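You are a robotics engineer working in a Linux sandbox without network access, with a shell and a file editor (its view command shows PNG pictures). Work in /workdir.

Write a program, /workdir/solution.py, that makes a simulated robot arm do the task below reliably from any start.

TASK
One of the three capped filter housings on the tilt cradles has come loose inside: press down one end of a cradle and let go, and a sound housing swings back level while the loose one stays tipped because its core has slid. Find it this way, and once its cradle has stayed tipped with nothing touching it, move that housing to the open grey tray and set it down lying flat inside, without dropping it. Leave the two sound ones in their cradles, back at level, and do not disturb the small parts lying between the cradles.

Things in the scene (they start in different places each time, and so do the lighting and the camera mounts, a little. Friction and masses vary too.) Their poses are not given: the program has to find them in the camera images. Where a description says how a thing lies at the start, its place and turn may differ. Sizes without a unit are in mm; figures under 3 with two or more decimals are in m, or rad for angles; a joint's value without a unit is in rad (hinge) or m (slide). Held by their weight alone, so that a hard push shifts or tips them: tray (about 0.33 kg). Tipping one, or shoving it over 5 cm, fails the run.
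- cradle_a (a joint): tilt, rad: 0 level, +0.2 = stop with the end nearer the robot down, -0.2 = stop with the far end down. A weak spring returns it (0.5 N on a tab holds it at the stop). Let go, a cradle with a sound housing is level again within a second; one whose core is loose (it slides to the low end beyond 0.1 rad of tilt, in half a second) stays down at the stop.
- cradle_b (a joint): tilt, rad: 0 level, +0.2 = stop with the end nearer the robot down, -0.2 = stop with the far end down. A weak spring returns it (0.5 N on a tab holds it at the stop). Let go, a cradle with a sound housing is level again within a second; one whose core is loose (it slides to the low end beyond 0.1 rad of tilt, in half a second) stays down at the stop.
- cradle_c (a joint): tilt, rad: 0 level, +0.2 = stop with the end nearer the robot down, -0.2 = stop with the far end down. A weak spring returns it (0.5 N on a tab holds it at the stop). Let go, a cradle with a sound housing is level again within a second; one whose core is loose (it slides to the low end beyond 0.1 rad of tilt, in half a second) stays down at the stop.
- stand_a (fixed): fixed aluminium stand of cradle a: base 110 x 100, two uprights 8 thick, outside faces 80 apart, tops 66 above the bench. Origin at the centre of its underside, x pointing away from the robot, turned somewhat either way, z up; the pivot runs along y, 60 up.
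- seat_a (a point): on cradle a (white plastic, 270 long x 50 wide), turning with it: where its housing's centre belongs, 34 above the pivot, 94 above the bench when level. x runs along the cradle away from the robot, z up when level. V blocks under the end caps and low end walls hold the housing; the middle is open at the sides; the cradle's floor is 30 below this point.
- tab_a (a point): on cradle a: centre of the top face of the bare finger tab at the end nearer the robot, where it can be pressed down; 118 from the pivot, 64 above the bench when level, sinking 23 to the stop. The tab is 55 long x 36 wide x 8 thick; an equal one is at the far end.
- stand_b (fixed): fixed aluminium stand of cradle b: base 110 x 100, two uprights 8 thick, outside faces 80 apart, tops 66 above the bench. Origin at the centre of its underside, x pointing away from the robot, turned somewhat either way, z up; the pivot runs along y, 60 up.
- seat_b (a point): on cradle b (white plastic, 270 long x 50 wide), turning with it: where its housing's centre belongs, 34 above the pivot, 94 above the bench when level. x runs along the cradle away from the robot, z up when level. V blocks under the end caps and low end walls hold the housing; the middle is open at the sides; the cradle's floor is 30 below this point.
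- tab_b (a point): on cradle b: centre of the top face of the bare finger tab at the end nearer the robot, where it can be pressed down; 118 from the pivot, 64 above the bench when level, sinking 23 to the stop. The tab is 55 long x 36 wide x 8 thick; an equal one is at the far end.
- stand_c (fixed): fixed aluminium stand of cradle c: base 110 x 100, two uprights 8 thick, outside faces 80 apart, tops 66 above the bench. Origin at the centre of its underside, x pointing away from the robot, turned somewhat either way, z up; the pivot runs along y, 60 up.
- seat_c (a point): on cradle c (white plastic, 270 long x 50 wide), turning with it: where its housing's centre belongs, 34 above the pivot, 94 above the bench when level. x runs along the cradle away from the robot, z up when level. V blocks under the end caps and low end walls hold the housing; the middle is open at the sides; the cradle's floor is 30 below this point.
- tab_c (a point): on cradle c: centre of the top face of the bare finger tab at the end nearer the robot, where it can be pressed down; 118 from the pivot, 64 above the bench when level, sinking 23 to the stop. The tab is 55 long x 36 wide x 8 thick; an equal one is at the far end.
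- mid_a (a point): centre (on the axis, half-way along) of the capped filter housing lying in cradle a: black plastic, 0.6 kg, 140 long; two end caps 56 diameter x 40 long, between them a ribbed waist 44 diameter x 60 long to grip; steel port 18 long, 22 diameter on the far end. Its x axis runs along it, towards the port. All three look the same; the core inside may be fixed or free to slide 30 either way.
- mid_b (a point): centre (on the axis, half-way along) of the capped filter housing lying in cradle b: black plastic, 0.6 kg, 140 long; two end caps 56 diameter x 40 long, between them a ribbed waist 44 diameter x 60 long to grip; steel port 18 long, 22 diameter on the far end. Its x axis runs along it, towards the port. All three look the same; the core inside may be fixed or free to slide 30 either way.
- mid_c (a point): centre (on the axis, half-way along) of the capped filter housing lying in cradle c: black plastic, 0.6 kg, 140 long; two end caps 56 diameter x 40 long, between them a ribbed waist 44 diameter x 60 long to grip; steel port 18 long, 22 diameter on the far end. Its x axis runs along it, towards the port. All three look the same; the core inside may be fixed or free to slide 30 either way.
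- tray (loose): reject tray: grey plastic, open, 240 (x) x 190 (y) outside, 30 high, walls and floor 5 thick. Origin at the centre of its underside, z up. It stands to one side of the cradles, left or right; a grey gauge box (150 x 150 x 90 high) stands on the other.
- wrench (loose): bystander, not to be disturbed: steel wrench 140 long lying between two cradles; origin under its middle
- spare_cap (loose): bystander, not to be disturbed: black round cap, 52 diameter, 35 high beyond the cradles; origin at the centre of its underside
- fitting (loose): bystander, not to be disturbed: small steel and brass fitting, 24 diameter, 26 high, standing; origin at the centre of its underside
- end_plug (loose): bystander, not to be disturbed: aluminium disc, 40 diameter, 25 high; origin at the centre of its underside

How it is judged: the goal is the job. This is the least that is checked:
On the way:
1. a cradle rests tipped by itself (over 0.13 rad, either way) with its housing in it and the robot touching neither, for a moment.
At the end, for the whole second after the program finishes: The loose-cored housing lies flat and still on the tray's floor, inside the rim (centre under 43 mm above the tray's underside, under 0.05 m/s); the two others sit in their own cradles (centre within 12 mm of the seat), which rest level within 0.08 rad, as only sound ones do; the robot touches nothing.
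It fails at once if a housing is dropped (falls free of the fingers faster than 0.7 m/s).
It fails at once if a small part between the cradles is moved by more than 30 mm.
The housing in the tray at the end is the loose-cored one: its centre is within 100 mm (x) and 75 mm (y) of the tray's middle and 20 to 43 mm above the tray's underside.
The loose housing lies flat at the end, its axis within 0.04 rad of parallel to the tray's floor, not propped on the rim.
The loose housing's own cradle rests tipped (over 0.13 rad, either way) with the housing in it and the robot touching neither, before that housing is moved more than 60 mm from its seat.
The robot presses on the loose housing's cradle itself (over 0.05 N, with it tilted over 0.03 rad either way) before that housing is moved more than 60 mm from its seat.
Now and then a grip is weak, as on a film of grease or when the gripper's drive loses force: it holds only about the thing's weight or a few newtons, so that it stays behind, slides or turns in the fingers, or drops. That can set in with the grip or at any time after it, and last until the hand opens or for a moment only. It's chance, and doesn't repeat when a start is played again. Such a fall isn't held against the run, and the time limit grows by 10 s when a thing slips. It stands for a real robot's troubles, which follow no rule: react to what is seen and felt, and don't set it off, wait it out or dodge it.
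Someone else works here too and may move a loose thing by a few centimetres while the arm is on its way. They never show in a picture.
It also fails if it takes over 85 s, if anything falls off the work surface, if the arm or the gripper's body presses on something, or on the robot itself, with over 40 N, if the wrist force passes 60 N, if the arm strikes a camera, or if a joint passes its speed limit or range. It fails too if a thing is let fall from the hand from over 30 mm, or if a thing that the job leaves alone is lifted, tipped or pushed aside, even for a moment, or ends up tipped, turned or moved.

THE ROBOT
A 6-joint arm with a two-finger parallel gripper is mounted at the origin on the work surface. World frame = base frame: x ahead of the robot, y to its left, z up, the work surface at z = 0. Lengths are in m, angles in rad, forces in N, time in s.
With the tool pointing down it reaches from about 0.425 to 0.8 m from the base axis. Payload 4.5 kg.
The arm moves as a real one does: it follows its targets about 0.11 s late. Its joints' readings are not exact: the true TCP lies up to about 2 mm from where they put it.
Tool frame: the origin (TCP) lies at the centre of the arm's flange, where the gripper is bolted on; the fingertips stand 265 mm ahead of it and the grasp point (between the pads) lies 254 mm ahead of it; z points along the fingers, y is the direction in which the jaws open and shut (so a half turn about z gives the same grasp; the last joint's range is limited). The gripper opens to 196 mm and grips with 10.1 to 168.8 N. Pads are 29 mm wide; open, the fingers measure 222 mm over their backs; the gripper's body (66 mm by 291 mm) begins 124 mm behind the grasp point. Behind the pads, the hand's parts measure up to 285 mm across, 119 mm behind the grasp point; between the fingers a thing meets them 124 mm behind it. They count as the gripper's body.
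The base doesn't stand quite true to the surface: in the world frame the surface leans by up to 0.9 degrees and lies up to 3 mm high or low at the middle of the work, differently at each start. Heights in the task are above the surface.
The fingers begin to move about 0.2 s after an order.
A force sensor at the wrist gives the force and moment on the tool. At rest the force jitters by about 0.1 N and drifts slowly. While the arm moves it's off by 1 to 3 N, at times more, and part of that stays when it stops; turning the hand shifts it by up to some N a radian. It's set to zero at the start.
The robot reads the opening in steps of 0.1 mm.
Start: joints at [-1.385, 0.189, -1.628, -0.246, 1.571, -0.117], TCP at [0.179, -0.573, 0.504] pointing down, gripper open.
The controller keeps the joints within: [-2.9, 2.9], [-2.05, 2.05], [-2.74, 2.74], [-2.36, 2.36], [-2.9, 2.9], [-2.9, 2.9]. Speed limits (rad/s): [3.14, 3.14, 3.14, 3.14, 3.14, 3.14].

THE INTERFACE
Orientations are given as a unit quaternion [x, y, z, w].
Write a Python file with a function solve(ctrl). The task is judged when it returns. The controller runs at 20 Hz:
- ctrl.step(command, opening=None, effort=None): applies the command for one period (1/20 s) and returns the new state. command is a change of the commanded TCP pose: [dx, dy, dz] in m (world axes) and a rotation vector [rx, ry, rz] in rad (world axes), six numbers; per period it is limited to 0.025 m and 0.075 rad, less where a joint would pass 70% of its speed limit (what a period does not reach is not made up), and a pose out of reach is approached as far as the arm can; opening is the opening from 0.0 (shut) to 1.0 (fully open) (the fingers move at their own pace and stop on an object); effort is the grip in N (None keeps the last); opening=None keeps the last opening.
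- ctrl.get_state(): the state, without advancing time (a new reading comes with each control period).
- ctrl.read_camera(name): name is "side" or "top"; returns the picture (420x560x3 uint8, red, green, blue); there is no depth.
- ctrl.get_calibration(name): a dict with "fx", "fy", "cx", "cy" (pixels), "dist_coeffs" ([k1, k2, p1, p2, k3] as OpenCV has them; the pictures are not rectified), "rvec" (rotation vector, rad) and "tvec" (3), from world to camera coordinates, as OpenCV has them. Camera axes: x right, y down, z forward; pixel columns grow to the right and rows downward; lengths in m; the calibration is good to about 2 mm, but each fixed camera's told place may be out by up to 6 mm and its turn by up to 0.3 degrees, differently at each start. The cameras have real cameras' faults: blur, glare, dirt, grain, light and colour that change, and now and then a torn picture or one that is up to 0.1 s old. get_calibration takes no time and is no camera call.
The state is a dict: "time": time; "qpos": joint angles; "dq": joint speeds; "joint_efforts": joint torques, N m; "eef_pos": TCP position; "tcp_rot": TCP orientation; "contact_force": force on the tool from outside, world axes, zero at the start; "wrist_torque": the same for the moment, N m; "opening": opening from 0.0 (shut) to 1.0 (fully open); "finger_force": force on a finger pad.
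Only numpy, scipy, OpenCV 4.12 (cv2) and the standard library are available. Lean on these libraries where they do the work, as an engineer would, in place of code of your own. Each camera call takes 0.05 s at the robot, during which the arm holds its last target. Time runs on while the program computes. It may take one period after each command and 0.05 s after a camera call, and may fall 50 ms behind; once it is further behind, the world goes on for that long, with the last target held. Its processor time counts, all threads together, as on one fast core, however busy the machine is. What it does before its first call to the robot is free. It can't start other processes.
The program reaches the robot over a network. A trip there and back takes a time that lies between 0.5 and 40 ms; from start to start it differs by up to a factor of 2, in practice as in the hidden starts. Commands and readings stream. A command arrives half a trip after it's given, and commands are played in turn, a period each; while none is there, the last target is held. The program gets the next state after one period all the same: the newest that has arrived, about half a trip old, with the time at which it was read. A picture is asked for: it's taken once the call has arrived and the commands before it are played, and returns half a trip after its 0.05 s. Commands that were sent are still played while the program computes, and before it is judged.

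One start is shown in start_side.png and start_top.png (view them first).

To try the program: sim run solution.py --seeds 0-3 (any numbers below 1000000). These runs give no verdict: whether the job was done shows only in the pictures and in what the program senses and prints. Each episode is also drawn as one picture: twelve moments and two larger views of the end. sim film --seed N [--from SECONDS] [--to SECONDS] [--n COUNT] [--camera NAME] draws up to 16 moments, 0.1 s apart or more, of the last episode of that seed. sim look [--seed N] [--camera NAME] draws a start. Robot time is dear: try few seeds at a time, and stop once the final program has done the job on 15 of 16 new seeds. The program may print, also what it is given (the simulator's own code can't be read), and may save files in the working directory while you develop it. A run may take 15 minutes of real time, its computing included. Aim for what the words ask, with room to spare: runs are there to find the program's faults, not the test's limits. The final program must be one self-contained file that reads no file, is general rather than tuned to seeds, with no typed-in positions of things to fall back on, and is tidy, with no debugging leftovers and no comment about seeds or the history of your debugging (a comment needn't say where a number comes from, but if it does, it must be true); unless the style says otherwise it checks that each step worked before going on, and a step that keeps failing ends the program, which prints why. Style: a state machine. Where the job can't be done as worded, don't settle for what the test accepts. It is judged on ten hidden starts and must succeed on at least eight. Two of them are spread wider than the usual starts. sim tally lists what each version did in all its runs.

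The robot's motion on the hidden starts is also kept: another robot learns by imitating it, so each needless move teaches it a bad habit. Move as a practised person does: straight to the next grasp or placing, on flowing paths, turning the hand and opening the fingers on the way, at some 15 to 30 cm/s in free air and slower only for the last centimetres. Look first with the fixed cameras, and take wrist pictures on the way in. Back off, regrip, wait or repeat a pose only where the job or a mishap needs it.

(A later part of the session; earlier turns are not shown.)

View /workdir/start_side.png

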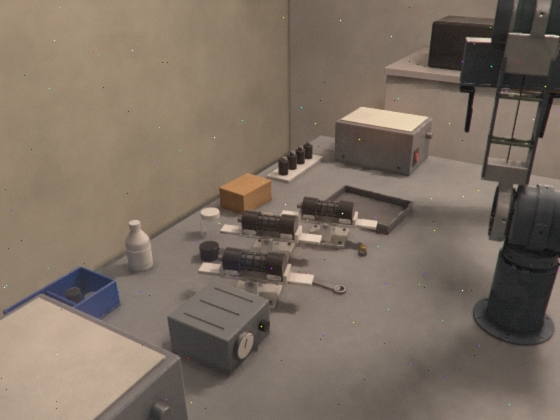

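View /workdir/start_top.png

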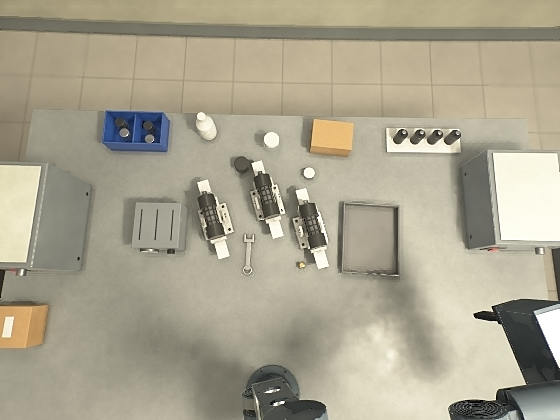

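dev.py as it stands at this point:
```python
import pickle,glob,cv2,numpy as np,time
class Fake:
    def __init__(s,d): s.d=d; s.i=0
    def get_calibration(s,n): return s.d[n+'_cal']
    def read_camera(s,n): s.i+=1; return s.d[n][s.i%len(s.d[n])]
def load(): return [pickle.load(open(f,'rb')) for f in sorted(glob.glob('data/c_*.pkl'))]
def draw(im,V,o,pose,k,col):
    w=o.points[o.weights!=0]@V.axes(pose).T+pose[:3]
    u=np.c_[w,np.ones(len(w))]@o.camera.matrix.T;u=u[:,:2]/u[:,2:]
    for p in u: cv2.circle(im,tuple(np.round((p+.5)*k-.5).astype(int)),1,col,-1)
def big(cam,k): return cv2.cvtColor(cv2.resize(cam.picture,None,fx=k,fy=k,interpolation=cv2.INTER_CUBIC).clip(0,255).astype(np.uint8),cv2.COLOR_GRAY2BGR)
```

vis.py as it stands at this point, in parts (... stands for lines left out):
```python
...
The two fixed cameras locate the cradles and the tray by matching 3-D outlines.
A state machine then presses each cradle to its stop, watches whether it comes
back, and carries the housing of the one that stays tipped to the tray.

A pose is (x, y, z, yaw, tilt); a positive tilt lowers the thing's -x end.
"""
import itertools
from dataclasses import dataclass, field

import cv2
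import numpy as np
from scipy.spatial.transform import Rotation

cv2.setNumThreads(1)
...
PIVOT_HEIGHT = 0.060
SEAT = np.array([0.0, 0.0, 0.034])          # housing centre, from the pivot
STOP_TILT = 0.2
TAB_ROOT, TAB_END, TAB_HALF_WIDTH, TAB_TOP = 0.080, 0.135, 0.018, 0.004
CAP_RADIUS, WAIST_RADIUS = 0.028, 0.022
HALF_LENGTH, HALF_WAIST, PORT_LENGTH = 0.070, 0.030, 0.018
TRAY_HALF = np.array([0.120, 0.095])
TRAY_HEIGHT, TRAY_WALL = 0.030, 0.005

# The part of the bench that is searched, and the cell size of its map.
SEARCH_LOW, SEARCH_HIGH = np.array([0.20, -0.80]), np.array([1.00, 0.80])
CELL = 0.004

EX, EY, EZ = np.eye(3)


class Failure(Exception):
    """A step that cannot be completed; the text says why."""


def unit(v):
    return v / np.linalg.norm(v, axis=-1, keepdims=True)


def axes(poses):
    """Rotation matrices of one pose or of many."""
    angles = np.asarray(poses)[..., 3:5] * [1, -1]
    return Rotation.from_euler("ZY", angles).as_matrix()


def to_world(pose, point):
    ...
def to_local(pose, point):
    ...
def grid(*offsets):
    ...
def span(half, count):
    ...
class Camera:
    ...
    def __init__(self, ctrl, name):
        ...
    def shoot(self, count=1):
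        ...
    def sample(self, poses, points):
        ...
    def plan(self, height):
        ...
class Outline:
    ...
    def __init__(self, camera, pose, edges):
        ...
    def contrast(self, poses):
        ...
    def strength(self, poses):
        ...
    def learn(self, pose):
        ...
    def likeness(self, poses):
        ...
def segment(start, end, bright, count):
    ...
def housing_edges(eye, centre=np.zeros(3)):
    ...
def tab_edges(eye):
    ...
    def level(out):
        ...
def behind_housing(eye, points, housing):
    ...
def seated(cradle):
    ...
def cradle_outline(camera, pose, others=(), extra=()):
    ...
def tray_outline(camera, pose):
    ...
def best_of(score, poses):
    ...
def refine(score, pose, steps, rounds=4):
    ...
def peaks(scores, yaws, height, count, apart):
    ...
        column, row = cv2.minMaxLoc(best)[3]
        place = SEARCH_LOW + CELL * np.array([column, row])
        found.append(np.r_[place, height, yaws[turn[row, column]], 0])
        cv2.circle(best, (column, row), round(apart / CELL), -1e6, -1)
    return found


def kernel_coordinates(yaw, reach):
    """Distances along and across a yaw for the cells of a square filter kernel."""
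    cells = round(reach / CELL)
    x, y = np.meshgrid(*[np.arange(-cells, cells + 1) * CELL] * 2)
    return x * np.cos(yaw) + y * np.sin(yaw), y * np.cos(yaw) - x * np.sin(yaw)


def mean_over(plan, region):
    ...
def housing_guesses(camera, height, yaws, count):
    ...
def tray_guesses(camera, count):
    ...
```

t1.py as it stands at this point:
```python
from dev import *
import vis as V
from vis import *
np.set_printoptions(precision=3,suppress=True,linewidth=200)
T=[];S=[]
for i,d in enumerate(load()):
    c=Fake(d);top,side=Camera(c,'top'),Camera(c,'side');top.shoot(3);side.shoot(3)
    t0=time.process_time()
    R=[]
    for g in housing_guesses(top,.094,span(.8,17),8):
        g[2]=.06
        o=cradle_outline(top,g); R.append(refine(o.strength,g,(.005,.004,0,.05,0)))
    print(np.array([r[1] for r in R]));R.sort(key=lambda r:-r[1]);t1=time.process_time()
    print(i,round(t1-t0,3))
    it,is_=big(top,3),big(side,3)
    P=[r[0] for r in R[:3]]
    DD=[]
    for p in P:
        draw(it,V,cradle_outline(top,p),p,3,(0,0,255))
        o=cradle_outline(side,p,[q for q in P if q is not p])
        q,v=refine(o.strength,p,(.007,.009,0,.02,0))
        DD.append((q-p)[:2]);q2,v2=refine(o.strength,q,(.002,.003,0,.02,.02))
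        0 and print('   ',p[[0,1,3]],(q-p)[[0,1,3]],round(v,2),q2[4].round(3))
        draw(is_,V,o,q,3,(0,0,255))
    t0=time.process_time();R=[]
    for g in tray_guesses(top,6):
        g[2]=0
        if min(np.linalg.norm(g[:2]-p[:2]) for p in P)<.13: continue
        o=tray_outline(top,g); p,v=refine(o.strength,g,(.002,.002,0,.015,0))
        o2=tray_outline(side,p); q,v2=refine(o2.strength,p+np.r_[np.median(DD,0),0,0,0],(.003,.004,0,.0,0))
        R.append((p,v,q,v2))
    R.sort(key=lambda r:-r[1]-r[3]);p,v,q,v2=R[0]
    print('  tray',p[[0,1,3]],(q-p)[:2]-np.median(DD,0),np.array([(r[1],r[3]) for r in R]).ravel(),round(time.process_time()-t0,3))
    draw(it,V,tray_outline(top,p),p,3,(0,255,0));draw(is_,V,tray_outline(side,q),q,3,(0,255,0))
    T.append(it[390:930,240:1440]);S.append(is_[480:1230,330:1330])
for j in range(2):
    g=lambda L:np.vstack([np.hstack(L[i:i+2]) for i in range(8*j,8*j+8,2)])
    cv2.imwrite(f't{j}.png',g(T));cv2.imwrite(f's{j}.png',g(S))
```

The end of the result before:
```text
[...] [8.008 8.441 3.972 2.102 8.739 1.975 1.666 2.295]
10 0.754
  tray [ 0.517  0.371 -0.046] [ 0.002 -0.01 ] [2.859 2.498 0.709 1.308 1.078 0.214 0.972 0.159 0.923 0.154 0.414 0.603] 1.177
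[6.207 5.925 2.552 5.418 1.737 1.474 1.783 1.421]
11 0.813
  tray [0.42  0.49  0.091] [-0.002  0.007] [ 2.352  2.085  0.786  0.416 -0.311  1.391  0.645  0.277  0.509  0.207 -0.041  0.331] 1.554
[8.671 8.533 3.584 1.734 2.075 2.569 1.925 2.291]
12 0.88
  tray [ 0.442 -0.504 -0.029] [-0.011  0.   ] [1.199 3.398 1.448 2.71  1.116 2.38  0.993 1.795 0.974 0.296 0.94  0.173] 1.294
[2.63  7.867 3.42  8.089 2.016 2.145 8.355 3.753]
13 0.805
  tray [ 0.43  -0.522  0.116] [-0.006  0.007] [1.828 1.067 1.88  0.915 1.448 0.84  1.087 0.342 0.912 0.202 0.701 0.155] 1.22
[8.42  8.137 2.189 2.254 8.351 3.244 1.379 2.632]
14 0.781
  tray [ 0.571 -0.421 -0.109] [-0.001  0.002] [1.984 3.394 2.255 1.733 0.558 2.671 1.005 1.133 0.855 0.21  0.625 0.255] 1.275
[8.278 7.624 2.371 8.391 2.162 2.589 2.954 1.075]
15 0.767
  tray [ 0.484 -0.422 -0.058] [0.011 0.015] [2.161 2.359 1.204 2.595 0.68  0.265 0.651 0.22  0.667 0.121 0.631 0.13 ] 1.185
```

```bash
cd /workdir; python3 - <<'E'
s=open('vis.py').read()
a=s.index('def kernel_coordinates')
s=s[:a]+'''def gather(layer, offsets):
    """For every cell of a map, the sum of its values at offsets (m) from that cell."""
    cells = np.round(offsets / CELL).astype(int)
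    pad = np.abs(cells).max()
    padded = cv2.copyMakeBorder(layer, pad, pad, pad, pad, cv2.BORDER_CONSTANT)
    rows, columns = layer.shape
    total = np.zeros_like(layer)
    for column, row in cells + pad:
        total += padded[row:row + rows, column:column + columns]
    return total


def housing_guesses(camera, height, yaws, count):
    """Where the map at a height shows the edges of a dark bar of a housing's size."""
    plan = cv2.GaussianBlur(camera.plan(height), (0, 0), 0.8)
    gx, gy = cv2.Sobel(plan, -1, 1, 0, ksize=1), cv2.Sobel(plan, -1, 0, 1, ksize=1)
    norm = cv2.magnitude(gx, gy) + 20
    gx, gy = gx / norm, gy / norm
    scores = []
    for yaw in yaws:
        c, s = float(np.cos(yaw)), float(np.sin(yaw))
        along, across = np.array([c, s]), np.array([-s, c])
        stations = np.array([-0.064, -0.052, -0.040, 0.040, 0.052, 0.064])[:, None]
        flank = np.vstack([stations * along + CAP_RADIUS * across,
                           span(0.014, 3)[:, None] * along + WAIST_RADIUS * across])
        end = (HALF_LENGTH + 0.002) * along + span(0.018, 4)[:, None] * across
        outward, forward = c * gy - s * gx, c * gx + s * gy
        scores.append(np.minimum(gather(outward, flank), -gather(outward, -flank))
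                      + (gather(forward, end) - gather(forward, -end)) / 2)
    return peaks(np.array(scores), yaws, height, count, 0.05)


def tray_guesses(camera, count):
    """Where the map shows four thin bright lines spaced like the tray's rim."""
    plan = camera.plan(TRAY_HEIGHT)
    ridge = plan - cv2.GaussianBlur(plan, (0, 0), 1.5)
    ridge /= np.sqrt(cv2.GaussianBlur(ridge ** 2, (0, 0), 3) + 4)
    corners = (TRAY_HALF - TRAY_WALL / 2) * [[1, 1], [-1, 1], [-1, -1], [1, -1]]
    rim = np.vstack([segment(a, b, a, 10)[0] for a, b in zip(corners, np.roll(corners, 1, axis=0))])
    yaws = span(0.8, 41)
    scores = [gather(ridge, rim @ axes([0, 0, 0, yaw, 0])[:2, :2].T) for yaw in yaws]
    return peaks(np.array(scores), yaws, 0.0, count, 0.015)
'''
s=s.replace('''    angles = np.asarray(poses)[..., 3:5] * [1, -1]
    return Rotation.from_euler("ZY", angles).as_matrix()
''','''    angles = np.asarray(poses, float)[..., 3:5].T
    (cy, ct), (sy, st) = np.cos(angles), np.sin(angles)
    return np.array([[cy * ct, sy * ct, st], [-sy, cy, 0 * cy], [-cy * st, -sy * st, ct]]).T
''')
s=s.replace("np.array([0.20, -0.80]), np.array([1.00, 0.80])","np.array([0.18, -0.78]), np.array([0.92, 0.78])")
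open('vis.py','w').write(s)
s=open('t1.py').read()
a=s.index("    for g in tray_guesses");b=s.index("    draw(it,V,tray_outline")
s=s[:a]+'''    sh=np.r_[np.median(DD,0),0,0,0]
    for g in tray_guesses(top,8):
        if min(np.linalg.norm(g[:2]-p[:2]) for p in P)<.13: continue
        o=tray_outline(top,g); p,v=refine(o.strength,g,(.002,.002,0,.015,0),3)
        o2=tray_outline(side,p); q,v2=refine(o2.strength,p+sh,(.002,.004,0,.0,0),2)
        R.append((p,v,q,v2))
    R.sort(key=lambda r:-r[1]-r[3]);p,v,q,v2=R[0]
    print('  tray',p[[0,1,3]],(q-p-sh)[:2],[np.r_[r[1],r[3],(r[0]-p)[:2]] for r in R[:3]],round(time.process_time()-t0,3))
'''+s[b:]
s=s.replace("T.append(it[390:930,240:1440]);S.append(is_[480:1230,330:1330])","""u=top.matrix@[*p[:3],1];u=(3*u[:2]/u[2]).astype(int);T.append(it[u[1]-160:u[1]+160,u[0]-160:u[0]+160])
    u=side.matrix@[*q[:3],1];u=(3*u[:2]/u[2]).astype(int);S.append(np.pad(is_,((0,300),(0,0),(0,0)))[u[1]-160:u[1]+160,u[0]-200:u[0]+200])""")
s=s[:s.index("for j in range(2)")]+"cv2.imwrite('t.png',np.vstack([np.hstack([np.hstack([T[k%16],S[k%16]]) for k in range(j,j+3)]) for j in range(0,16,3)]))\n"
open('t1.py','w').write(s)
E
python3 t1.py;  OMP_NUM_THREADS=1 OPENBLAS_NUM_THREADS=1 python3 t1.py | head -3
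```

View /workdir/t.png

```text
[8.213 7.784 7.84  2.509 2.532 2.431 2.208 2.065]
0 0.172
  tray [ 0.503 -0.49  -0.109] [-0.001  0.012] [array([2.08 , 1.857, 0.   , 0.   ]), array([ 2.141,  0.568, -0.026,  0.002]), array([0.724, 1.82 , 0.003, 0.028])] 0.249
[8.838 7.388 7.457 2.434 2.551 3.697 2.238 1.712]
1 0.136
  tray [0.44  0.514 0.044] [ 0.003 -0.012] [array([1.436, 2.   , 0.   , 0.   ]), array([1.161, 1.331, 0.024, 0.001]), array([ 1.46 ,  0.905, -0.024, -0.001])] 0.142
[7.82  8.21  7.772 3.121 3.431 2.462 2.105 2.435]
2 0.07
  tray [ 0.43   0.499 -0.084] [ 0.006 -0.006] [array([2.716, 2.274, 0.   , 0.   ]), array([ 1.393,  2.096, -0.001, -0.018]), array([ 2.217,  1.153,  0.024, -0.001])] 0.182
[8.575 8.346 8.944 3.447 2.746 2.088 2.517 2.126]
3 0.063
  tray [ 0.55   0.366 -0.091] [ 0.    -0.006] [array([1.414, 3.244, 0.   , 0.   ]), array([ 1.872,  2.085, -0.014,  0.002]), array([ 1.286,  1.863, -0.003, -0.035])] 0.176
[8.55  8.286 7.98  2.654 1.875 2.357 2.392 2.226]
4 0.062
  tray [ 0.542  0.436 -0.044] [-0.001  0.002] [array([2.61, 2.39, 0.  , 0.  ]), array([ 1.507,  1.224, -0.001, -0.031]), array([1.063, 1.637, 0.001, 0.025])] 0.183
[7.564 7.894 7.991 2.507 2.24  2.308 2.461 2.072]
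5 0.06
  tray [0.536 0.379 0.087] [ 0.002 -0.01 ] [array([1.58 , 3.761, 0.   , 0.   ]), array([ 1.592,  2.189,  0.003, -0.032]), array([ 1.575,  0.676, -0.011, -0.033])] 0.17
[8.275 7.968 7.931 2.283 2.321 2.13  2.169 2.194]
6 0.06
  tray [ 0.428  0.434 -0.014] [0.003 0.004] [array([1.975, 3.529, 0.   , 0.   ]), array([1.834, 2.338, 0.026, 0.   ]), array([ 1.559,  2.291, -0.02 ,  0.001])] 0.164
[9.195 8.465 8.267 2.406 1.966 3.154 2.792 2.208]
7 0.062
  tray [0.419 0.5   0.04 ] [-0.006  0.002] [array([1.687, 3.031, 0.   , 0.   ]), array([ 1.535,  1.661, -0.036, -0.001]), array([ 0.847,  1.633,  0.001, -0.018])] 0.193
[8.743 7.462 8.212 2.612 2.664 1.921 2.215 2.955]
8 0.064
  tray [0.437 0.48  0.025] [-0.003  0.01 ] [array([1.88 , 2.051, 0.   , 0.   ]), array([ 1.003,  2.029, -0.001,  0.02 ]), array([ 1.23 ,  1.065, -0.024, -0.001])] 0.173
[6.93  7.401 5.961 2.796 2.323 2.39  2.878 2.258]
9 0.06
  tray [ 0.599 -0.381 -0.103] [0.006 0.004] [array([2.918, 1.761, 0.   , 0.   ]), array([ 1.242,  1.812,  0.076, -0.007]), array([ 1.774,  1.126, -0.026,  0.003])] 0.167
[8.441 8.739 8.008 3.972 2.347 2.315 2.625 1.974]
10 0.068
  tray [ 0.517  0.371 -0.048] [ 0.002 -0.01 ] [array([2.852, 2.459, 0.   , 0.   ]), array([ 2.11 ,  1.344, -0.001, -0.028]), array([ 0.822,  1.195,  0.024, -0.001])] 0.176
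[5.925 6.207 5.418 2.555 2.679 1.785 1.549 1.722]
11 0.062
  tray [0.419 0.49  0.091] [-0.001  0.006] [array([2.352, 2.074, 0.   , 0.   ]), array([ 1.05 ,  2.074, -0.001,  0.017]), array([ 1.229,  1.097,  0.003, -0.029])] 0.18
[8.671 8.533 7.578 2.519 2.251 2.269 2.363 1.909]
12 0.061
  tray [ 0.423 -0.504 -0.031] [-0.001  0.002] [array([1.869, 3.723, 0.   , 0.   ]), array([1.731, 2.798, 0.001, 0.036]), array([ 1.446,  2.811, -0.014,  0.001])] 0.174
[8.088 7.844 8.362 3.604 2.148 2.236 3.419 1.912]
13 0.059
  tray [ 0.454 -0.519  0.112] [-0.002  0.008] [array([1.893, 1.799, 0.   , 0.   ]), array([ 1.821,  1.041, -0.024, -0.003]), array([ 1.74 ,  1.062, -0.035, -0.004])] 0.177
[8.42  8.137 8.348 3.537 3.246 2.072 2.937 1.841]
14 0.063
  tray [ 0.571 -0.421 -0.109] [-0.001  0.002] [array([1.984, 3.396, 0.   , 0.   ]), array([1.222, 3.334, 0.002, 0.017]), array([ 2.25 ,  1.736, -0.03 ,  0.004])] 0.166
[8.278 8.403 7.624 3.002 2.589 2.254 2.155 1.925]
15 0.061
  tray [ 0.501 -0.423 -0.069] [-0.006  0.012] [array([2.039, 2.301, 0.   , 0.   ]), array([ 2.133,  1.986, -0.018,  0.001]), array([ 1.375,  2.454, -0.014,  0.02 ])] 0.169
[8.213 7.784 7.84  2.509 2.532 2.431 2.208 2.065]
0 0.077
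  tray [ 0.503 -0.49  -0.109] [-0.001  0.012] [array([2.08 , 1.857, 0.   , 0.   ]), array([ 2.141,  0.568, -0.026,  0.002]), array([0.724, 1.82 , 0.003, 0.028])] 0.101
```

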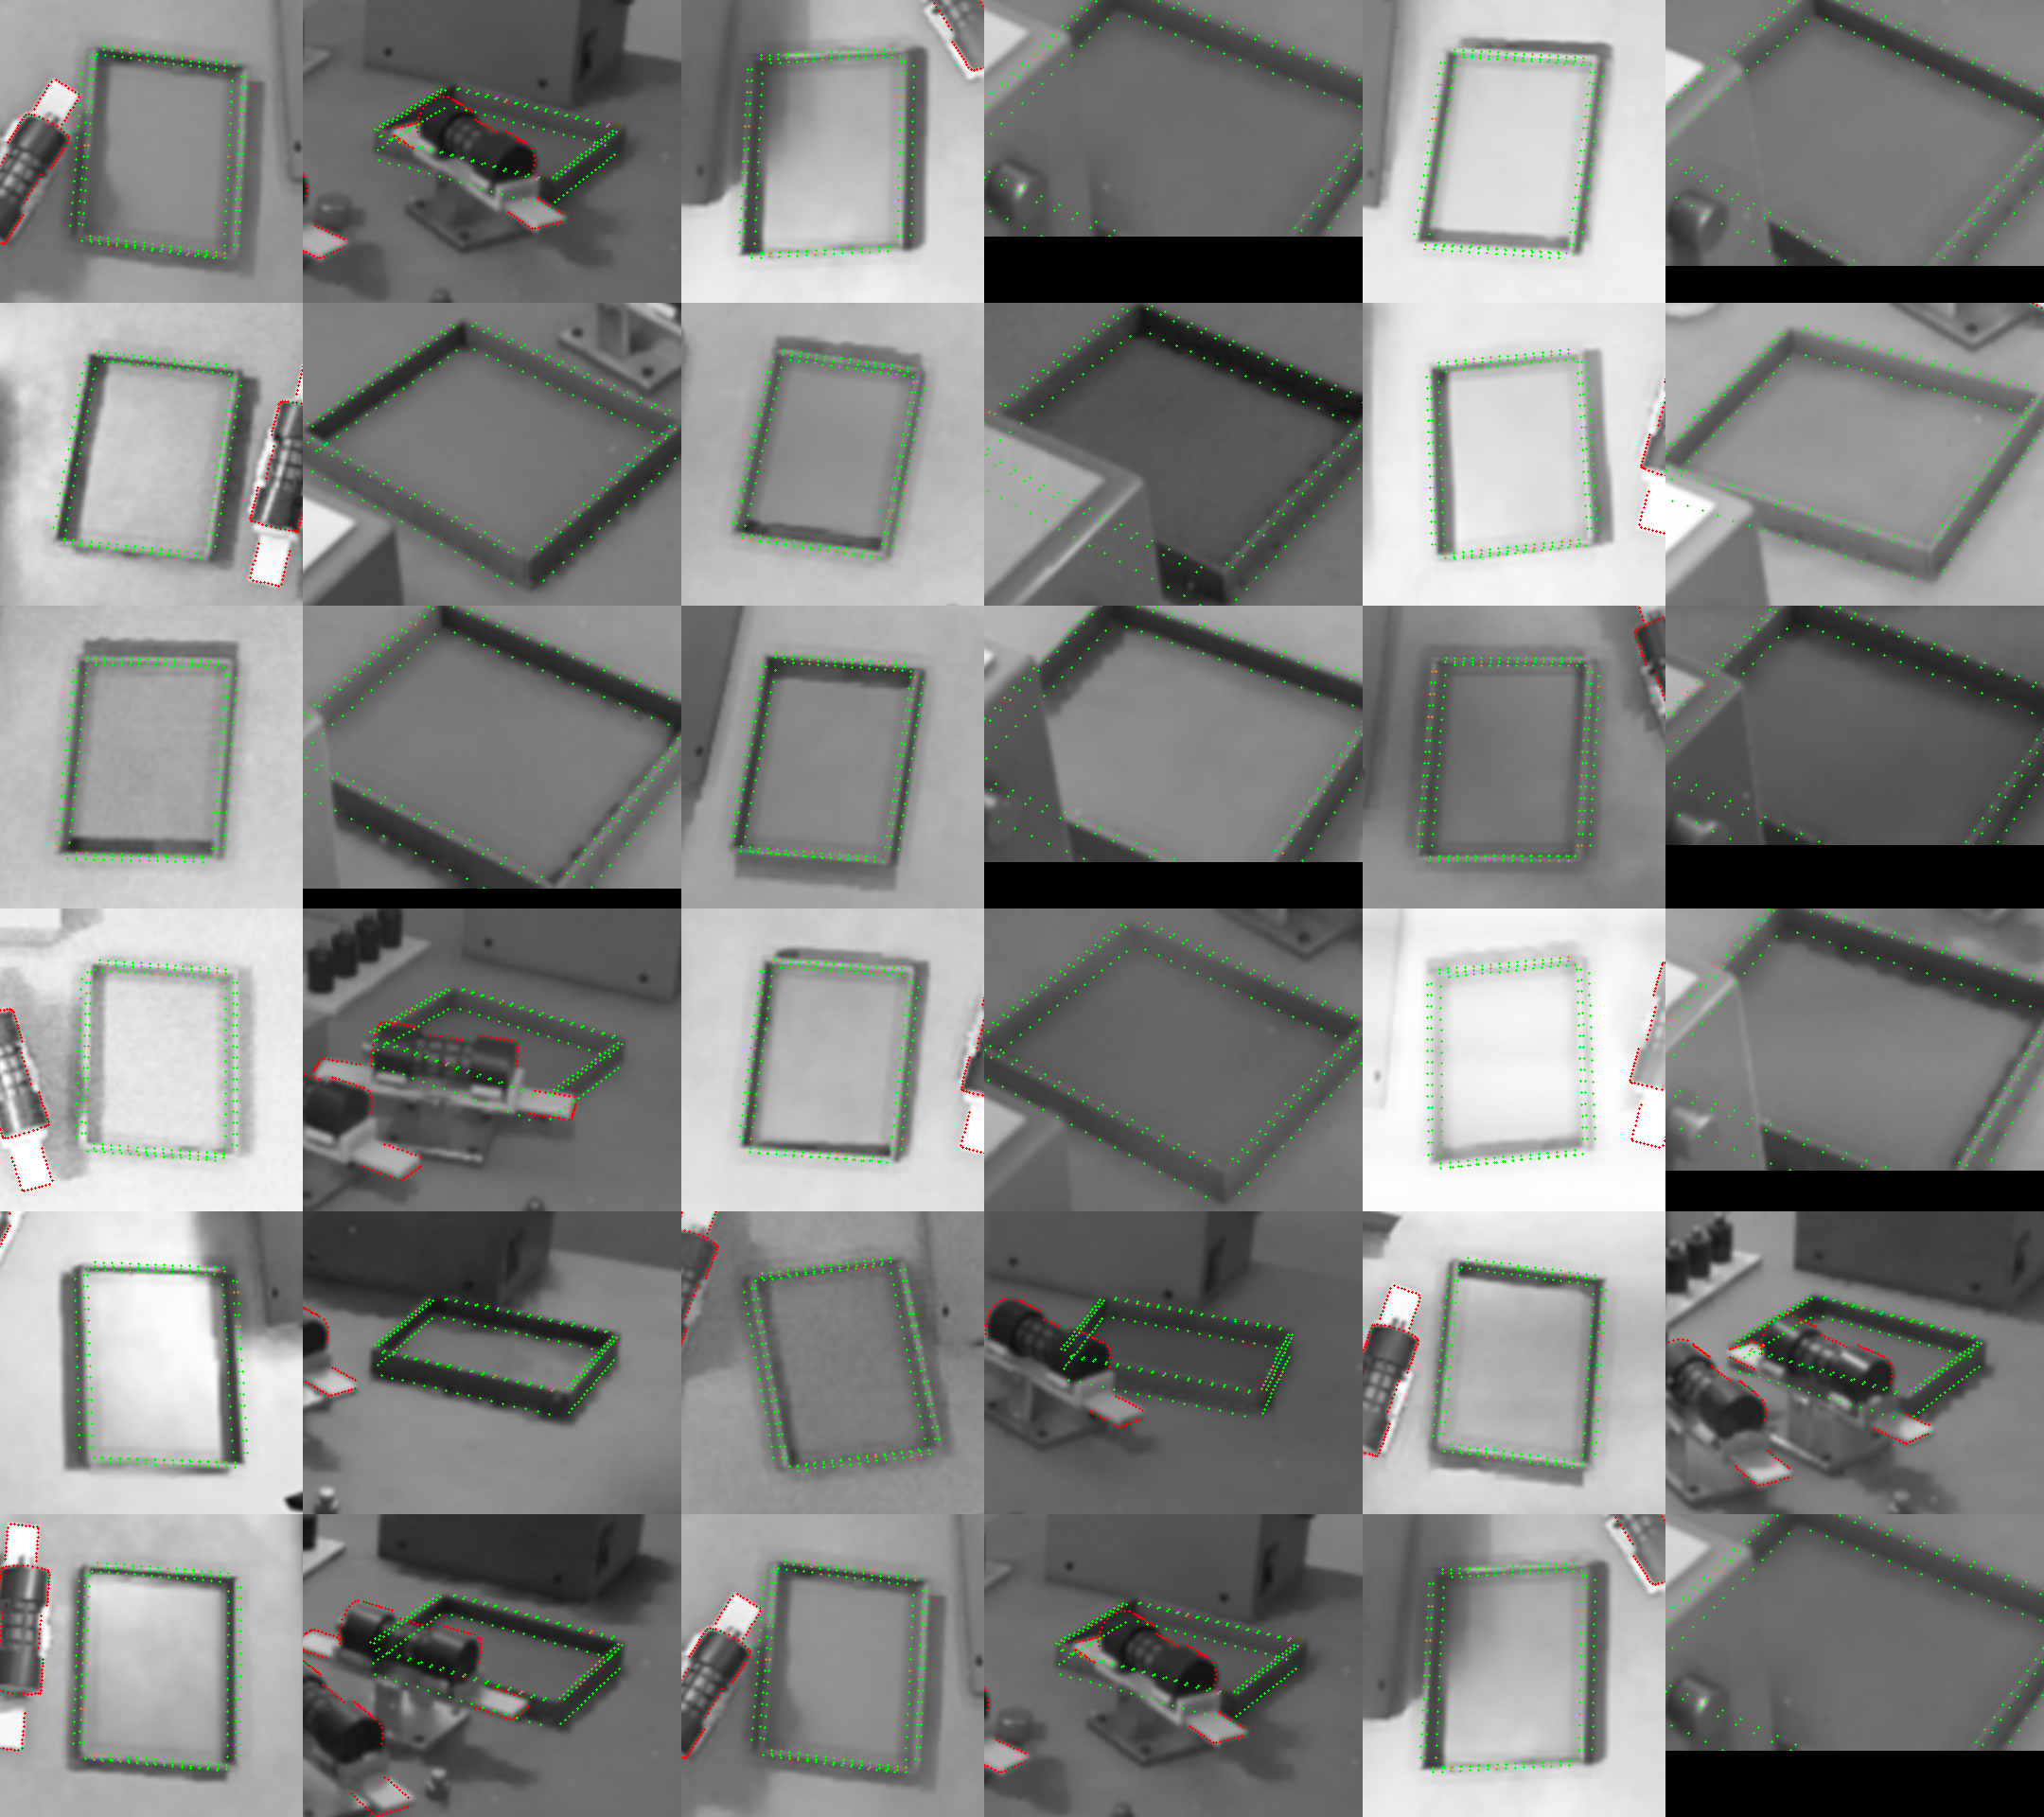

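```bash
cd /workdir; cat > scene.py <<'E'


# ------------------------------------------------------------------- scene

@dataclass
class Cradle:
    pose: np.ndarray        # of the pivot when level, as the top camera places it
    side_pose: np.ndarray   # the same, as the side camera places it
    look: Outline           # its appearance from the side when level


class Scene:
    """What the cameras have found. Poses are kept as the top camera places them."""

    def __init__(self, ctrl):
        self.top, self.side = Camera(ctrl, "top"), Camera(ctrl, "side")
        self.cradles = []
        self.side_shift = np.zeros(5)   # how the side camera's places differ from the top's
        self.bench = 0.0                # height of the bench, once it has been felt
        self.tray = None
        self.tray_looks = []
        self.tray_side_shift = np.zeros(5)

    def shoot(self, count=1):
        self.top.shoot(count)
        self.side.shoot(count)

    def for_robot(self, pose):
        """The best estimate of a pose in the robot's frame, from both cameras' rays."""
        total, weight = np.zeros(2), np.zeros((2, 2))
        for camera, seen in ((self.top, pose), (self.side, pose + self.side_shift)):
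            ray = camera.centre - seen[:3]
            slope = ray[:2] / ray[2]
            doubt = (0.8 + ray @ ray / 2) * (np.eye(2) + 1.3 * np.outer(slope, slope))
            trust = np.linalg.inv(doubt)
            total += trust @ (seen[:2] + self.bench * slope)
            weight += trust
        return np.r_[np.linalg.solve(weight, total), pose[2] + self.bench, pose[3:]]

    def find_cradles(self):
        fits = []
        for guess in housing_guesses(self.top, PIVOT_HEIGHT + SEAT[2], span(0.9, 19), 7):
            guess[2] = PIVOT_HEIGHT
            outline = cradle_outline(self.top, guess)
            fits.append(refine(outline.strength, guess, (0.004, 0.004, 0, 0.04, 0)))
        poses = []
        for pose, strength in sorted(fits, key=lambda fit: -fit[1]):
            if strength > 3.5 and all(distance(pose, other) > 0.08 for other in poses):
                poses.append(pose)
        if len(poses) < 3:
            raise Failure(f"only {len(poses)} of the three cradles can be seen")
        poses = poses[:3]

        looks = [cradle_outline(self.side, pose, [p for p in poses if p is not pose]) for pose in poses]

        def together(shifts):
            return sum(look.strength(pose + shifts) for look, pose in zip(looks, poses))

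        shift, _ = best_of(together, grid(span(0.028, 15), span(0.036, 15), 0, 0, 0))
        self.side_shift, _ = refine(together, shift, (0.002, 0.003, 0, 0, 0.015))
        self.cradles = []
        for look, pose in zip(looks, poses):
            side_pose, _ = refine(look.strength, pose + self.side_shift, (0.001, 0.002, 0, 0, 0.01), 3)
            look.learn(side_pose)
            self.cradles.append(Cradle(pose, side_pose, look))
        self.side_shift[4] = 0

    def tilt_of(self, cradle):
        """A cradle's tilt in the side picture, and how well the picture bears it out."""
        turns = grid(span(0.002, 3), span(0.003, 3), 0, 0, np.linspace(-0.1, 0.26, 37))
        pose, likeness = best_of(cradle.look.likeness, cradle.side_pose + turns)
        return pose[4] - cradle.side_pose[4], likeness

    def side_tray_outline(self, pose):
        outline = tray_outline(self.side, pose)
        world = outline.points @ axes(pose).T + pose[:3]
        for cradle in self.cradles:
            for drop in (0, 0.04):
                outline.weights[behind_housing(self.side.centre, world - drop * -EZ,
                                               seated(cradle.side_pose))] = 0
        return outline

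    def find_tray(self):
        fits = []
        for guess in tray_guesses(self.top, 10):
            if all(distance(guess, cradle.pose) > 0.13 for cradle in self.cradles):
                above = tray_outline(self.top, guess)
                pose, strength = refine(above.strength, guess, (0.002, 0.002, 0, 0.015, 0), 3)
                beside = self.side_tray_outline(pose + self.side_shift)
                side_pose, side_strength = refine(
                    beside.strength, pose + self.side_shift, (0.002, 0.004, 0, 0, 0), 2)
                fits.append((strength + side_strength, pose, side_pose, above, beside))
        if not fits or max(fit[0] for fit in fits) < 2.2:
            raise Failure("the tray cannot be seen")
        _, self.tray, side_pose, above, beside = max(fits, key=lambda fit: fit[0])
        above.learn(self.tray)
        beside.learn(side_pose)
        self.tray_looks = above, beside
        self.tray_side_shift = side_pose - self.tray

    def tray_likeness(self, poses):
        above, beside = self.tray_looks
        return (above.likeness(poses) + beside.likeness(poses + self.tray_side_shift)) / 2

    def tray_in_place(self):
        """A quick check from the side that nobody has moved the tray."""
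        near = self.tray + self.tray_side_shift + grid(span(0.002, 3), span(0.003, 3), 0, 0, 0)
        return self.tray_looks[1].likeness(near).max() > 0.6

    def track_tray(self):
        """Follow the tray if the present pictures show it clearly somewhere else."""
        _, stayed = refine(self.tray_likeness, self.tray, (0.001, 0.001, 0, 0, 0), 1)
        if stayed > 0.65:
            return
        moves = grid(span(0.07, 29), span(0.07, 29), 0, span(0.24, 9), 0)
        pose, _ = best_of(self.tray_likeness, self.tray + moves)
        pose, likeness = refine(self.tray_likeness, pose, (0.002, 0.002, 0, 0.02, 0), 3)
        if likeness > max(0.3, stayed + 0.08):
            self.tray = pose

    def fit_housing(self, guess):
        """The pose of a housing lying anyhow near a guess, and its outline's strength."""
        above = Outline(self.top, guess, housing_edges(to_local(guess, self.top.centre)))
        pose, strength = refine(above.strength, guess, (0.004, 0.004, 0, 0.05, 0), 3)
        beside = Outline(self.side, pose, housing_edges(to_local(pose, self.side.centre)))

        def both(poses):
            return (above.strength(poses) + beside.strength(poses + self.side_shift)) / 2

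        ray = (self.top.centre - pose[:3]) / (self.top.centre[2] - pose[2])
        tries = pose + grid(0, 0, np.arange(0.026, 0.17, 0.003) - pose[2], 0, span(0.6, 21))
        tries[:, :2] += np.outer(tries[:, 2] - pose[2], ray[:2])
        pose, _ = best_of(both, tries)
        return refine(both, pose, (0.002, 0.002, 0.002, 0.02, 0.02), 2)

    def find_housing(self, sound):
        """The pose of the one housing that is not in a sound cradle."""
        fits = []
        for guess in housing_guesses(self.top, 0.05, np.arange(-16, 16) * np.pi / 32, 7):
            pose, strength = self.fit_housing(guess)
            if all(np.linalg.norm(pose[:3] - seated(c.pose)[:3]) > 0.045 for c in sound):
                fits.append((strength, pose))
        if not fits or max(fit[0] for fit in fits) < 2.8:
            raise Failure("the loose housing cannot be seen")
        return max(fits, key=lambda fit: fit[0])[1]
E
cat > arm.py <<'E'


# --------------------------------------------------------------------- arm

PERIOD = 0.05
GRASP_REACH = 0.254         # from the flange to the grasp point
TIP_REACH = 0.011           # from the grasp point to the fingertips
FULL_OPENING = 0.196
SPEED, ACCELERATION, TURN_RATE = 0.28, 0.7, 1.1
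CREEP = 0.025               # speed when feeling for a contact
TOUCH_FORCE = 5.0


def hand_rotation(yaw, tilt=0.0):
    """Fingers down, square to an axis of this yaw and tilt, with the jaws across it."""
    return Rotation.from_matrix(axes([0, 0, 0, yaw, tilt]) * [1, -1, -1])


def rounded(corners, radius):
    """Closely spaced points along a polyline whose corners are rounded off."""
    corners = [p for i, p in enumerate(corners)
               if i == 0 or np.linalg.norm(p - corners[i - 1]) > 1e-4]
    points = [corners[0]]
    t = np.linspace(0, 1, 25)[:, None]
    for i in range(1, len(corners) - 1):
        ends = []
        for j in (i - 1, i + 1):
            leg = corners[j] - corners[i]
            share = 0.9 if j in (0, len(corners) - 1) else 0.49
            ends.append(corners[i] + leg * min(share, radius / np.linalg.norm(leg)))
        points.extend((1 - t) ** 2 * ends[0] + 2 * t * (1 - t) * corners[i] + t ** 2 * ends[1])
    points = np.array(points + [corners[-1]])
    length = np.r_[0, np.cumsum(np.linalg.norm(np.diff(points, axis=0), axis=1))]
    even = np.linspace(0, length[-1], max(5, round(length[-1] / 0.002)))
    return np.column_stack([np.interp(even, length, column) for column in points.T])


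class Arm:
    """Moves the grasp point along smooth paths and reads the hand's senses."""

    def __init__(self, ctrl):
        self.ctrl = ctrl
        self.state = ctrl.get_state()
        self.rotation = Rotation.from_quat(self.state["tcp_rot"])   # as commanded
        self.point = self.position                                  # as commanded
        self.velocity = np.zeros(3)
        self.opening = self.effort = None
        self.forces = deque([np.array(self.state["contact_force"])], maxlen=3)

    @property
    def time(self):
        return self.state["time"]

    @property
    def position(self):
        return self.state["eef_pos"] + Rotation.from_quat(self.state["tcp_rot"]).apply(GRASP_REACH * EZ)

    @property
    def gap(self):
        return self.state["opening"] * FULL_OPENING

    @property
    def force(self):
        return self.forces[-1]

    def steady_force(self):
        return np.median(self.forces, axis=0)

    def set_fingers(self, gap, effort=None):
        """Takes effect with the next step."""
        self.opening, self.effort = gap / FULL_OPENING, effort

    def step(self, point=None, rotation=None):
        point = self.point if point is None else point
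        rotation = self.rotation if rotation is None else rotation
        reach = GRASP_REACH * EZ
        move = point - rotation.apply(reach) - self.point + self.rotation.apply(reach)
        turn = (rotation * self.rotation.inv()).as_rotvec()
        self.state = self.ctrl.step(np.r_[move, turn], self.opening, self.effort)
        self.velocity = (point - self.point) / PERIOD
        self.point, self.rotation = point, rotation
        self.forces.append(np.array(self.state["contact_force"]))

    def hold(self, seconds):
        for _ in range(round(seconds / PERIOD)):
            self.step()

    def brake(self):
        velocity = self.velocity
        for share in (0.6, 0.3, 0.0):
            self.step(self.point + share * velocity * PERIOD)

    def travel(self, corners, rotation=None, turn_within=(0.0, 0.0), radius=0.07,
               slow_start=(0.0, SPEED), slow_end=(0.0, SPEED), end_speed=0.0, stop=None):
        """Flow through the corners; False if stop(distance left) ended the move early.

        The hand turns on the way, except in the first and last turn_within metres.
        slow_start and slow_end are (distance, speed).
        """
        points = rounded([self.point, *corners], radius)
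        ds = max(np.linalg.norm(points[1] - points[0]), 1e-6)
        done = np.arange(len(points)) * ds
        left = done[-1] - done

        start = self.rotation
        turn = np.zeros(3) if rotation is None else (rotation * start.inv()).as_rotvec()
        before, after = np.minimum(turn_within, 0.4 * done[-1])
        share = np.clip((done - before) / (done[-1] - before - after), 0, 1)
        turned = share ** 2 * (3 - 2 * share)

        bend = np.linalg.norm(np.gradient(np.gradient(points, ds, axis=0), ds, axis=0), axis=1)
        limit = np.minimum(SPEED, np.sqrt(1.5 * ACCELERATION / (bend + 1e-6)))
        limit = np.minimum(limit, TURN_RATE / (np.linalg.norm(turn) * np.gradient(turned, ds) + 1e-6))
        limit[done < slow_start[0]] = np.minimum(limit[done < slow_start[0]], slow_start[1])
        limit[left < slow_end[0]] = np.minimum(limit[left < slow_end[0]], slow_end[1])
        limit[0], limit[-1] = max(0, self.velocity @ (points[1] - points[0]) / ds), end_speed
        speed = np.sqrt(np.min(limit ** 2 + 2 * ACCELERATION * np.abs(done[:, None] - done), axis=1))
        times = np.r_[0, np.cumsum(2 * ds / (speed[1:] + speed[:-1]))]

        steps = max(1, int(np.ceil(times[-1] / PERIOD)))
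        for reached in np.interp(np.linspace(0, times[-1], steps + 1)[1:], times, done):
            self.step(np.array([np.interp(reached, done, column) for column in points.T]),
                      Rotation.from_rotvec(turn * np.interp(reached, done, turned)) * start)
            if stop and stop(done[-1] - reached):
                return False
        return True

    def feel_down(self, depth, base, force=TOUCH_FORCE):
        """Creep down until something pushes back; False if nothing does within the depth."""
        for _ in range(round(depth / (CREEP * PERIOD))):
            if self.force[2] - base[2] > force:
                self.ease_off()
                return True
            self.step(self.point - CREEP * PERIOD * EZ)
        return False

    def ease_off(self):
        """Take back the lead of the command over the arm, so that it presses no harder."""
        self.step(np.r_[self.point[:2], max(self.point[2], self.position[2])])
        self.velocity = np.zeros(3)
E
cat > job.py <<'E'


# --------------------------------------------------------------------- job

PRESS_RADIUS = 0.118        # from the pivot to where the tab is pressed
CLEAR_HEIGHT = 0.150        # above the bench: clears the housings in their cradles
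GRASP_DEPTH = 0.004         # of the grasp point below the housing's axis
GRASP_GAP, RELEASE_GAP = 0.090, 0.072
SOFT_GRIP, FIRM_GRIP = 12.0, 70.0


class Job:
    def __init__(self, ctrl):
        self.scene, self.arm = Scene(ctrl), Arm(ctrl)

    def survey(self):
        self.scene.shoot(3)
        self.scene.find_cradles()
        self.scene.find_tray()
        self.untested = sorted(self.scene.cradles, key=lambda c: distance(c.pose, self.arm.point))
        return self.press

    def press(self):
        arm, scene = self.arm, self.scene
        self.cradle = self.untested[0]
        pose = scene.for_robot(self.cradle.pose)
        stop = to_world(pose + [0, 0, 0, 0, STOP_TILT], np.array([-PRESS_RADIUS, 0, TAB_TOP]))
        stop = stop + (TIP_REACH + 0.003) * EZ
        over = np.r_[stop[:2], scene.bench + CLEAR_HEIGHT + TIP_REACH]
        arm.set_fingers(0, SOFT_GRIP)
        corners = [over, stop + 0.008 * EZ]
        if arm.point[2] < over[2]:
            corners.insert(0, np.r_[arm.point[:2], over[2]])
        arm.travel(corners, hand_rotation(pose[3]), (0, 0.05), radius=0.05, slow_end=(0.018, 0.06), end_speed=CREEP)
        ok = arm.feel_down(0.022, arm.steady_force())
        print('press', ok, arm.time, arm.position - stop)
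        scene.bench += arm.position[2] - stop[2]
        arm.hold(0.2)
        return self.watch

    def watch(self):
        arm, scene = self.arm, self.scene
        t0 = arm.time
        arm.travel([arm.point + 0.075 * EZ], slow_start=(0.02, 0.12))
        while True:
            scene.side.shoot()
            tilt, likeness = scene.tilt_of(self.cradle)
            print('watch', round(arm.time - t0, 2), tilt, likeness)
            arm.step()
            if arm.time - t0 > 1.5:
                break
        self.untested.pop(0)
        return self.grasp if tilt > 0.13 else self.press

    def grasp(self):
        arm, scene = self.arm, self.scene
        pose = seated(scene.for_robot(self.cradle.pose) + [0, 0, 0, 0, STOP_TILT])
        up, across = axes(pose)[:, 2], axes(pose)[:, 1]
        grip = pose[:3] - GRASP_DEPTH * up
        arm.set_fingers(GRASP_GAP)
        over = grip + 0.08 * up
        arm.travel([np.r_[arm.point[:2], over[2]], over, grip], hand_rotation(*pose[3:]), (0, 0.05), radius=0.04, slow_end=(0.02, 0.1))
        arm.hold(0.2)
        base = arm.steady_force()
        arm.set_fingers(0, SOFT_GRIP)
        for _ in range(30):
            arm.step(arm.point + across * np.clip(((arm.force - base) @ across) * 0.00015, -0.001, 0.001))
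        print('grasp off', (arm.point - grip) @ across, arm.gap)
        arm.set_fingers(0, FIRM_GRIP)
        arm.hold(0.4)
        scene.shoot()
        print(scene.tray_likeness(scene.tray), scene.tray_in_place())
        scene.track_tray()
        tray = scene.for_robot(scene.tray)
        rest = to_world(tray, np.array([-PORT_LENGTH / 2, 0, TRAY_WALL + CAP_RADIUS - GRASP_DEPTH]))
        z = scene.bench + CLEAR_HEIGHT + CAP_RADIUS
        arm.travel([grip + up * (z - grip[2]), np.r_[rest[:2], z], rest + 0.07 * EZ], hand_rotation(tray[3]), (0.04, 0.01), radius=0.04, slow_start=(0.015, 0.08))
        scene.shoot()
        print(scene.tray_likeness(scene.tray), scene.tray_in_place())
        arm.travel([rest + 0.012 * EZ], end_speed=CREEP)
        ok = arm.feel_down(0.026, arm.steady_force())
        print('down', ok, arm.position - rest)
        arm.set_fingers(RELEASE_GAP)
        arm.hold(0.7)
        arm.travel([arm.point + 0.1 * EZ])
        scene.shoot()
        print(scene.tray, scene.find_housing([c for c in scene.cradles if c is not self.cradle]))


def solve(ctrl):
    state = Job(ctrl).survey
    while state:
        state = state()
E
cat > rec.py <<'E'


_solve = solve
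class _Rec:
    def __init__(s, c): s.c = c; s.log = []; s.pics = []; s.t = 0
    def get_state(s): return s.c.get_state()
    def get_calibration(s, n): return s.c.get_calibration(n)
    def read_camera(s, n):
        p = s.c.read_camera(n); s.pics.append((s.t, n, p)); return p
    def step(s, cmd, opening=None, effort=None):
        import sys
        f = sys._getframe(); names = []
        while f: names.append(f.f_code.co_name); f = f.f_back
        cmd, opening, effort = _fault(s, names, cmd, opening, effort)
        st = s.c.step(cmd, opening, effort); s.t = st['time']
        s.log.append((np.array(cmd), opening, effort, st, '/'.join(names[2:names.index('solve')][::-1]))); return st
def _fault(s, names, cmd, opening, effort): return cmd, opening, effort
def solve(ctrl):
    import pickle, time, traceback
    np.set_printoptions(precision=4, suppress=True, linewidth=200)
    r = _Rec(ctrl)
    try: _solve(r)
    except Exception: print(traceback.format_exc())
    finally:
        fn = '/workdir/data/r_%d.pkl' % time.time_ns(); print(fn)
        pickle.dump(dict(log=r.log, pics=r.pics, top_cal=ctrl.get_calibration('top'), side_cal=ctrl.get_calibration('side')), open(fn, 'wb'))
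E
sed -i 's/^from dataclasses import dataclass, field/from collections import deque\nfrom dataclasses import dataclass/' vis.py
python3 - <<'E'
s=open('/workdir/vis.py').read()
s=s.replace('def axes(poses)','''def distance(a, b):
    """Distance across the bench between two points or poses."""
    return np.linalg.norm(a[:2] - b[:2])


def axes(poses)''')
open('/workdir/vis.py','w').write(s)
E
cat vis.py scene.py arm.py job.py > solution.py; cat solution.py rec.py > try.py
cat > t2.py <<'E'
from dev import *
from solution import *
np.set_printoptions(precision=3,suppress=True,linewidth=200)
for i,d in enumerate(load()):
    s=Scene(Fake(d));t=time.process_time();s.shoot(3);s.find_cradles();s.find_tray();t=time.process_time()-t
    s.shoot()
    print(i,round(t,2),s.side_shift[:2],(s.for_robot(s.cradles[0].pose)-s.cradles[0].pose)[:2],np.array([s.tilt_of(c) for c in s.cradles]).ravel(),s.tray[[0,1,3]],s.tray_likeness(s.tray))
    t=time.process_time();h=s.find_housing(s.cradles[1:]);print('     ',h-seated(s.cradles[0].pose),time.process_time()-t)
E
OPENBLAS_NUM_THREADS=1 python3 t2.py
```

```text
0 0.37 [ 0.003 -0.002] [0.001 0.   ] [0.    0.998 0.    1.001 0.    0.998] [ 0.503 -0.49  -0.109] [0.999]
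      [-0.     0.001  0.002  0.001  0.02 ] 0.469284217
1 0.24 [-0.011  0.003] [-0.004 -0.001] [0.    1.058 0.    1.    0.    1.001] [0.44  0.514 0.044] [0.999]
      [ 0.002 -0.001 -0.006 -0.006 -0.03 ] 0.5052326760000001
2 0.26 [-0.001 -0.005] [-0.001 -0.001] [0.    0.997 0.    1.    0.    1.002] [ 0.43   0.499 -0.084] [0.994]
      [ 0.     0.002  0.006 -0.012 -0.05 ] 0.5032879549999998
3 0.24 [0.001 0.007] [0.001 0.001] [0.    1.    0.    1.001 0.    1.001] [ 0.55   0.366 -0.091] [0.998]
      [ 0.001 -0.    -0.002 -0.01  -0.02 ] 0.44145658799999987
4 0.25 [0.002 0.007] [0.002 0.002] [0.    0.999 0.    0.998 0.    0.993] [ 0.542  0.436 -0.044] [1.007]
      [ 0.    -0.    -0.    -0.003 -0.01 ] 0.3972090540000002
5 0.23 [-0.     0.004] [0.    0.001] [0.    1.001 0.    1.002 0.    1.   ] [0.536 0.379 0.087] [0.999]
      [ 0.     0.     0.001 -0.004 -0.02 ] 0.38299255799999976
6 0.22 [ 0.006 -0.008] [ 0.001 -0.001] [ 0.     1.013 -0.01   1.015  0.     1.028] [ 0.428  0.434 -0.014] [0.988]
      [ 0.001 -0.     0.001  0.005 -0.02 ] 0.3866511739999998
7 0.23 [ 0.011 -0.003] [0.003 0.001] [0.    0.999 0.    1.001 0.    0.996] [0.419 0.5   0.04 ] [0.998]
      [-0.    -0.    -0.001 -0.002  0.01 ] 0.3963053909999994
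8 0.23 [-0.002 -0.009] [-0.002 -0.003] [ 0.     1.001 -0.01   1.005  0.     0.999] [0.437 0.48  0.025] [1.001]
      [ 0.002  0.001 -0.003 -0.007 -0.02 ] 0.39164564500000054
9 0.23 [-0.014  0.025] [-0.003  0.003] [0.    1.    0.    1.002 0.    1.001] [ 0.599 -0.381 -0.103] [0.989]
      [ 0.001 -0.001 -0.004  0.015  0.11 ] 0.39150665200000034
10 0.21 [-0.003  0.013] [0.    0.002] [0.    1.016 0.    1.04  0.    1.033] [ 0.517  0.371 -0.048] [0.991]
      [ 0.002 -0.001 -0.    -0.021 -0.06 ] 0.38149255400000026
11 0.22 [0.012 0.001] [0.005 0.002] [-0.01   1.029  0.     1.054  0.     0.95 ] [0.419 0.49  0.091] [0.958]
      [ 0.002 -0.001 -0.002 -0.007 -0.02 ] 0.3801699449999987
12 0.21 [ 0.011 -0.008] [ 0.003 -0.001] [0.    1.014 0.    1.    0.    0.998] [ 0.423 -0.504 -0.031] [0.998]
      [-0.001  0.002 -0.008  0.005 -0.06 ] 0.3650434570000005
13 0.22 [-0.008 -0.001] [-0.003 -0.001] [0.    0.999 0.    0.997 0.    1.001] [ 0.454 -0.519  0.112] [0.988]
      [ 0.002 -0.    -0.001 -0.017 -0.04 ] 0.37044350100000045
14 0.21 [ 0.01 -0.01] [ 0.002 -0.001] [0.    1.001 0.    0.998 0.    1.   ] [ 0.571 -0.421 -0.109] [1.002]
      [-0.001  0.    -0.002 -0.004 -0.01 ] 0.36334856299999885
15 0.26 [-0.005  0.002] [-0.002 -0.   ] [-0.01   1.012  0.     1.001  0.     0.998] [ 0.502 -0.405 -0.076] [0.998]
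      [ 0.    -0.    -0.    -0.011 -0.01 ] 0.39702053499999934
```

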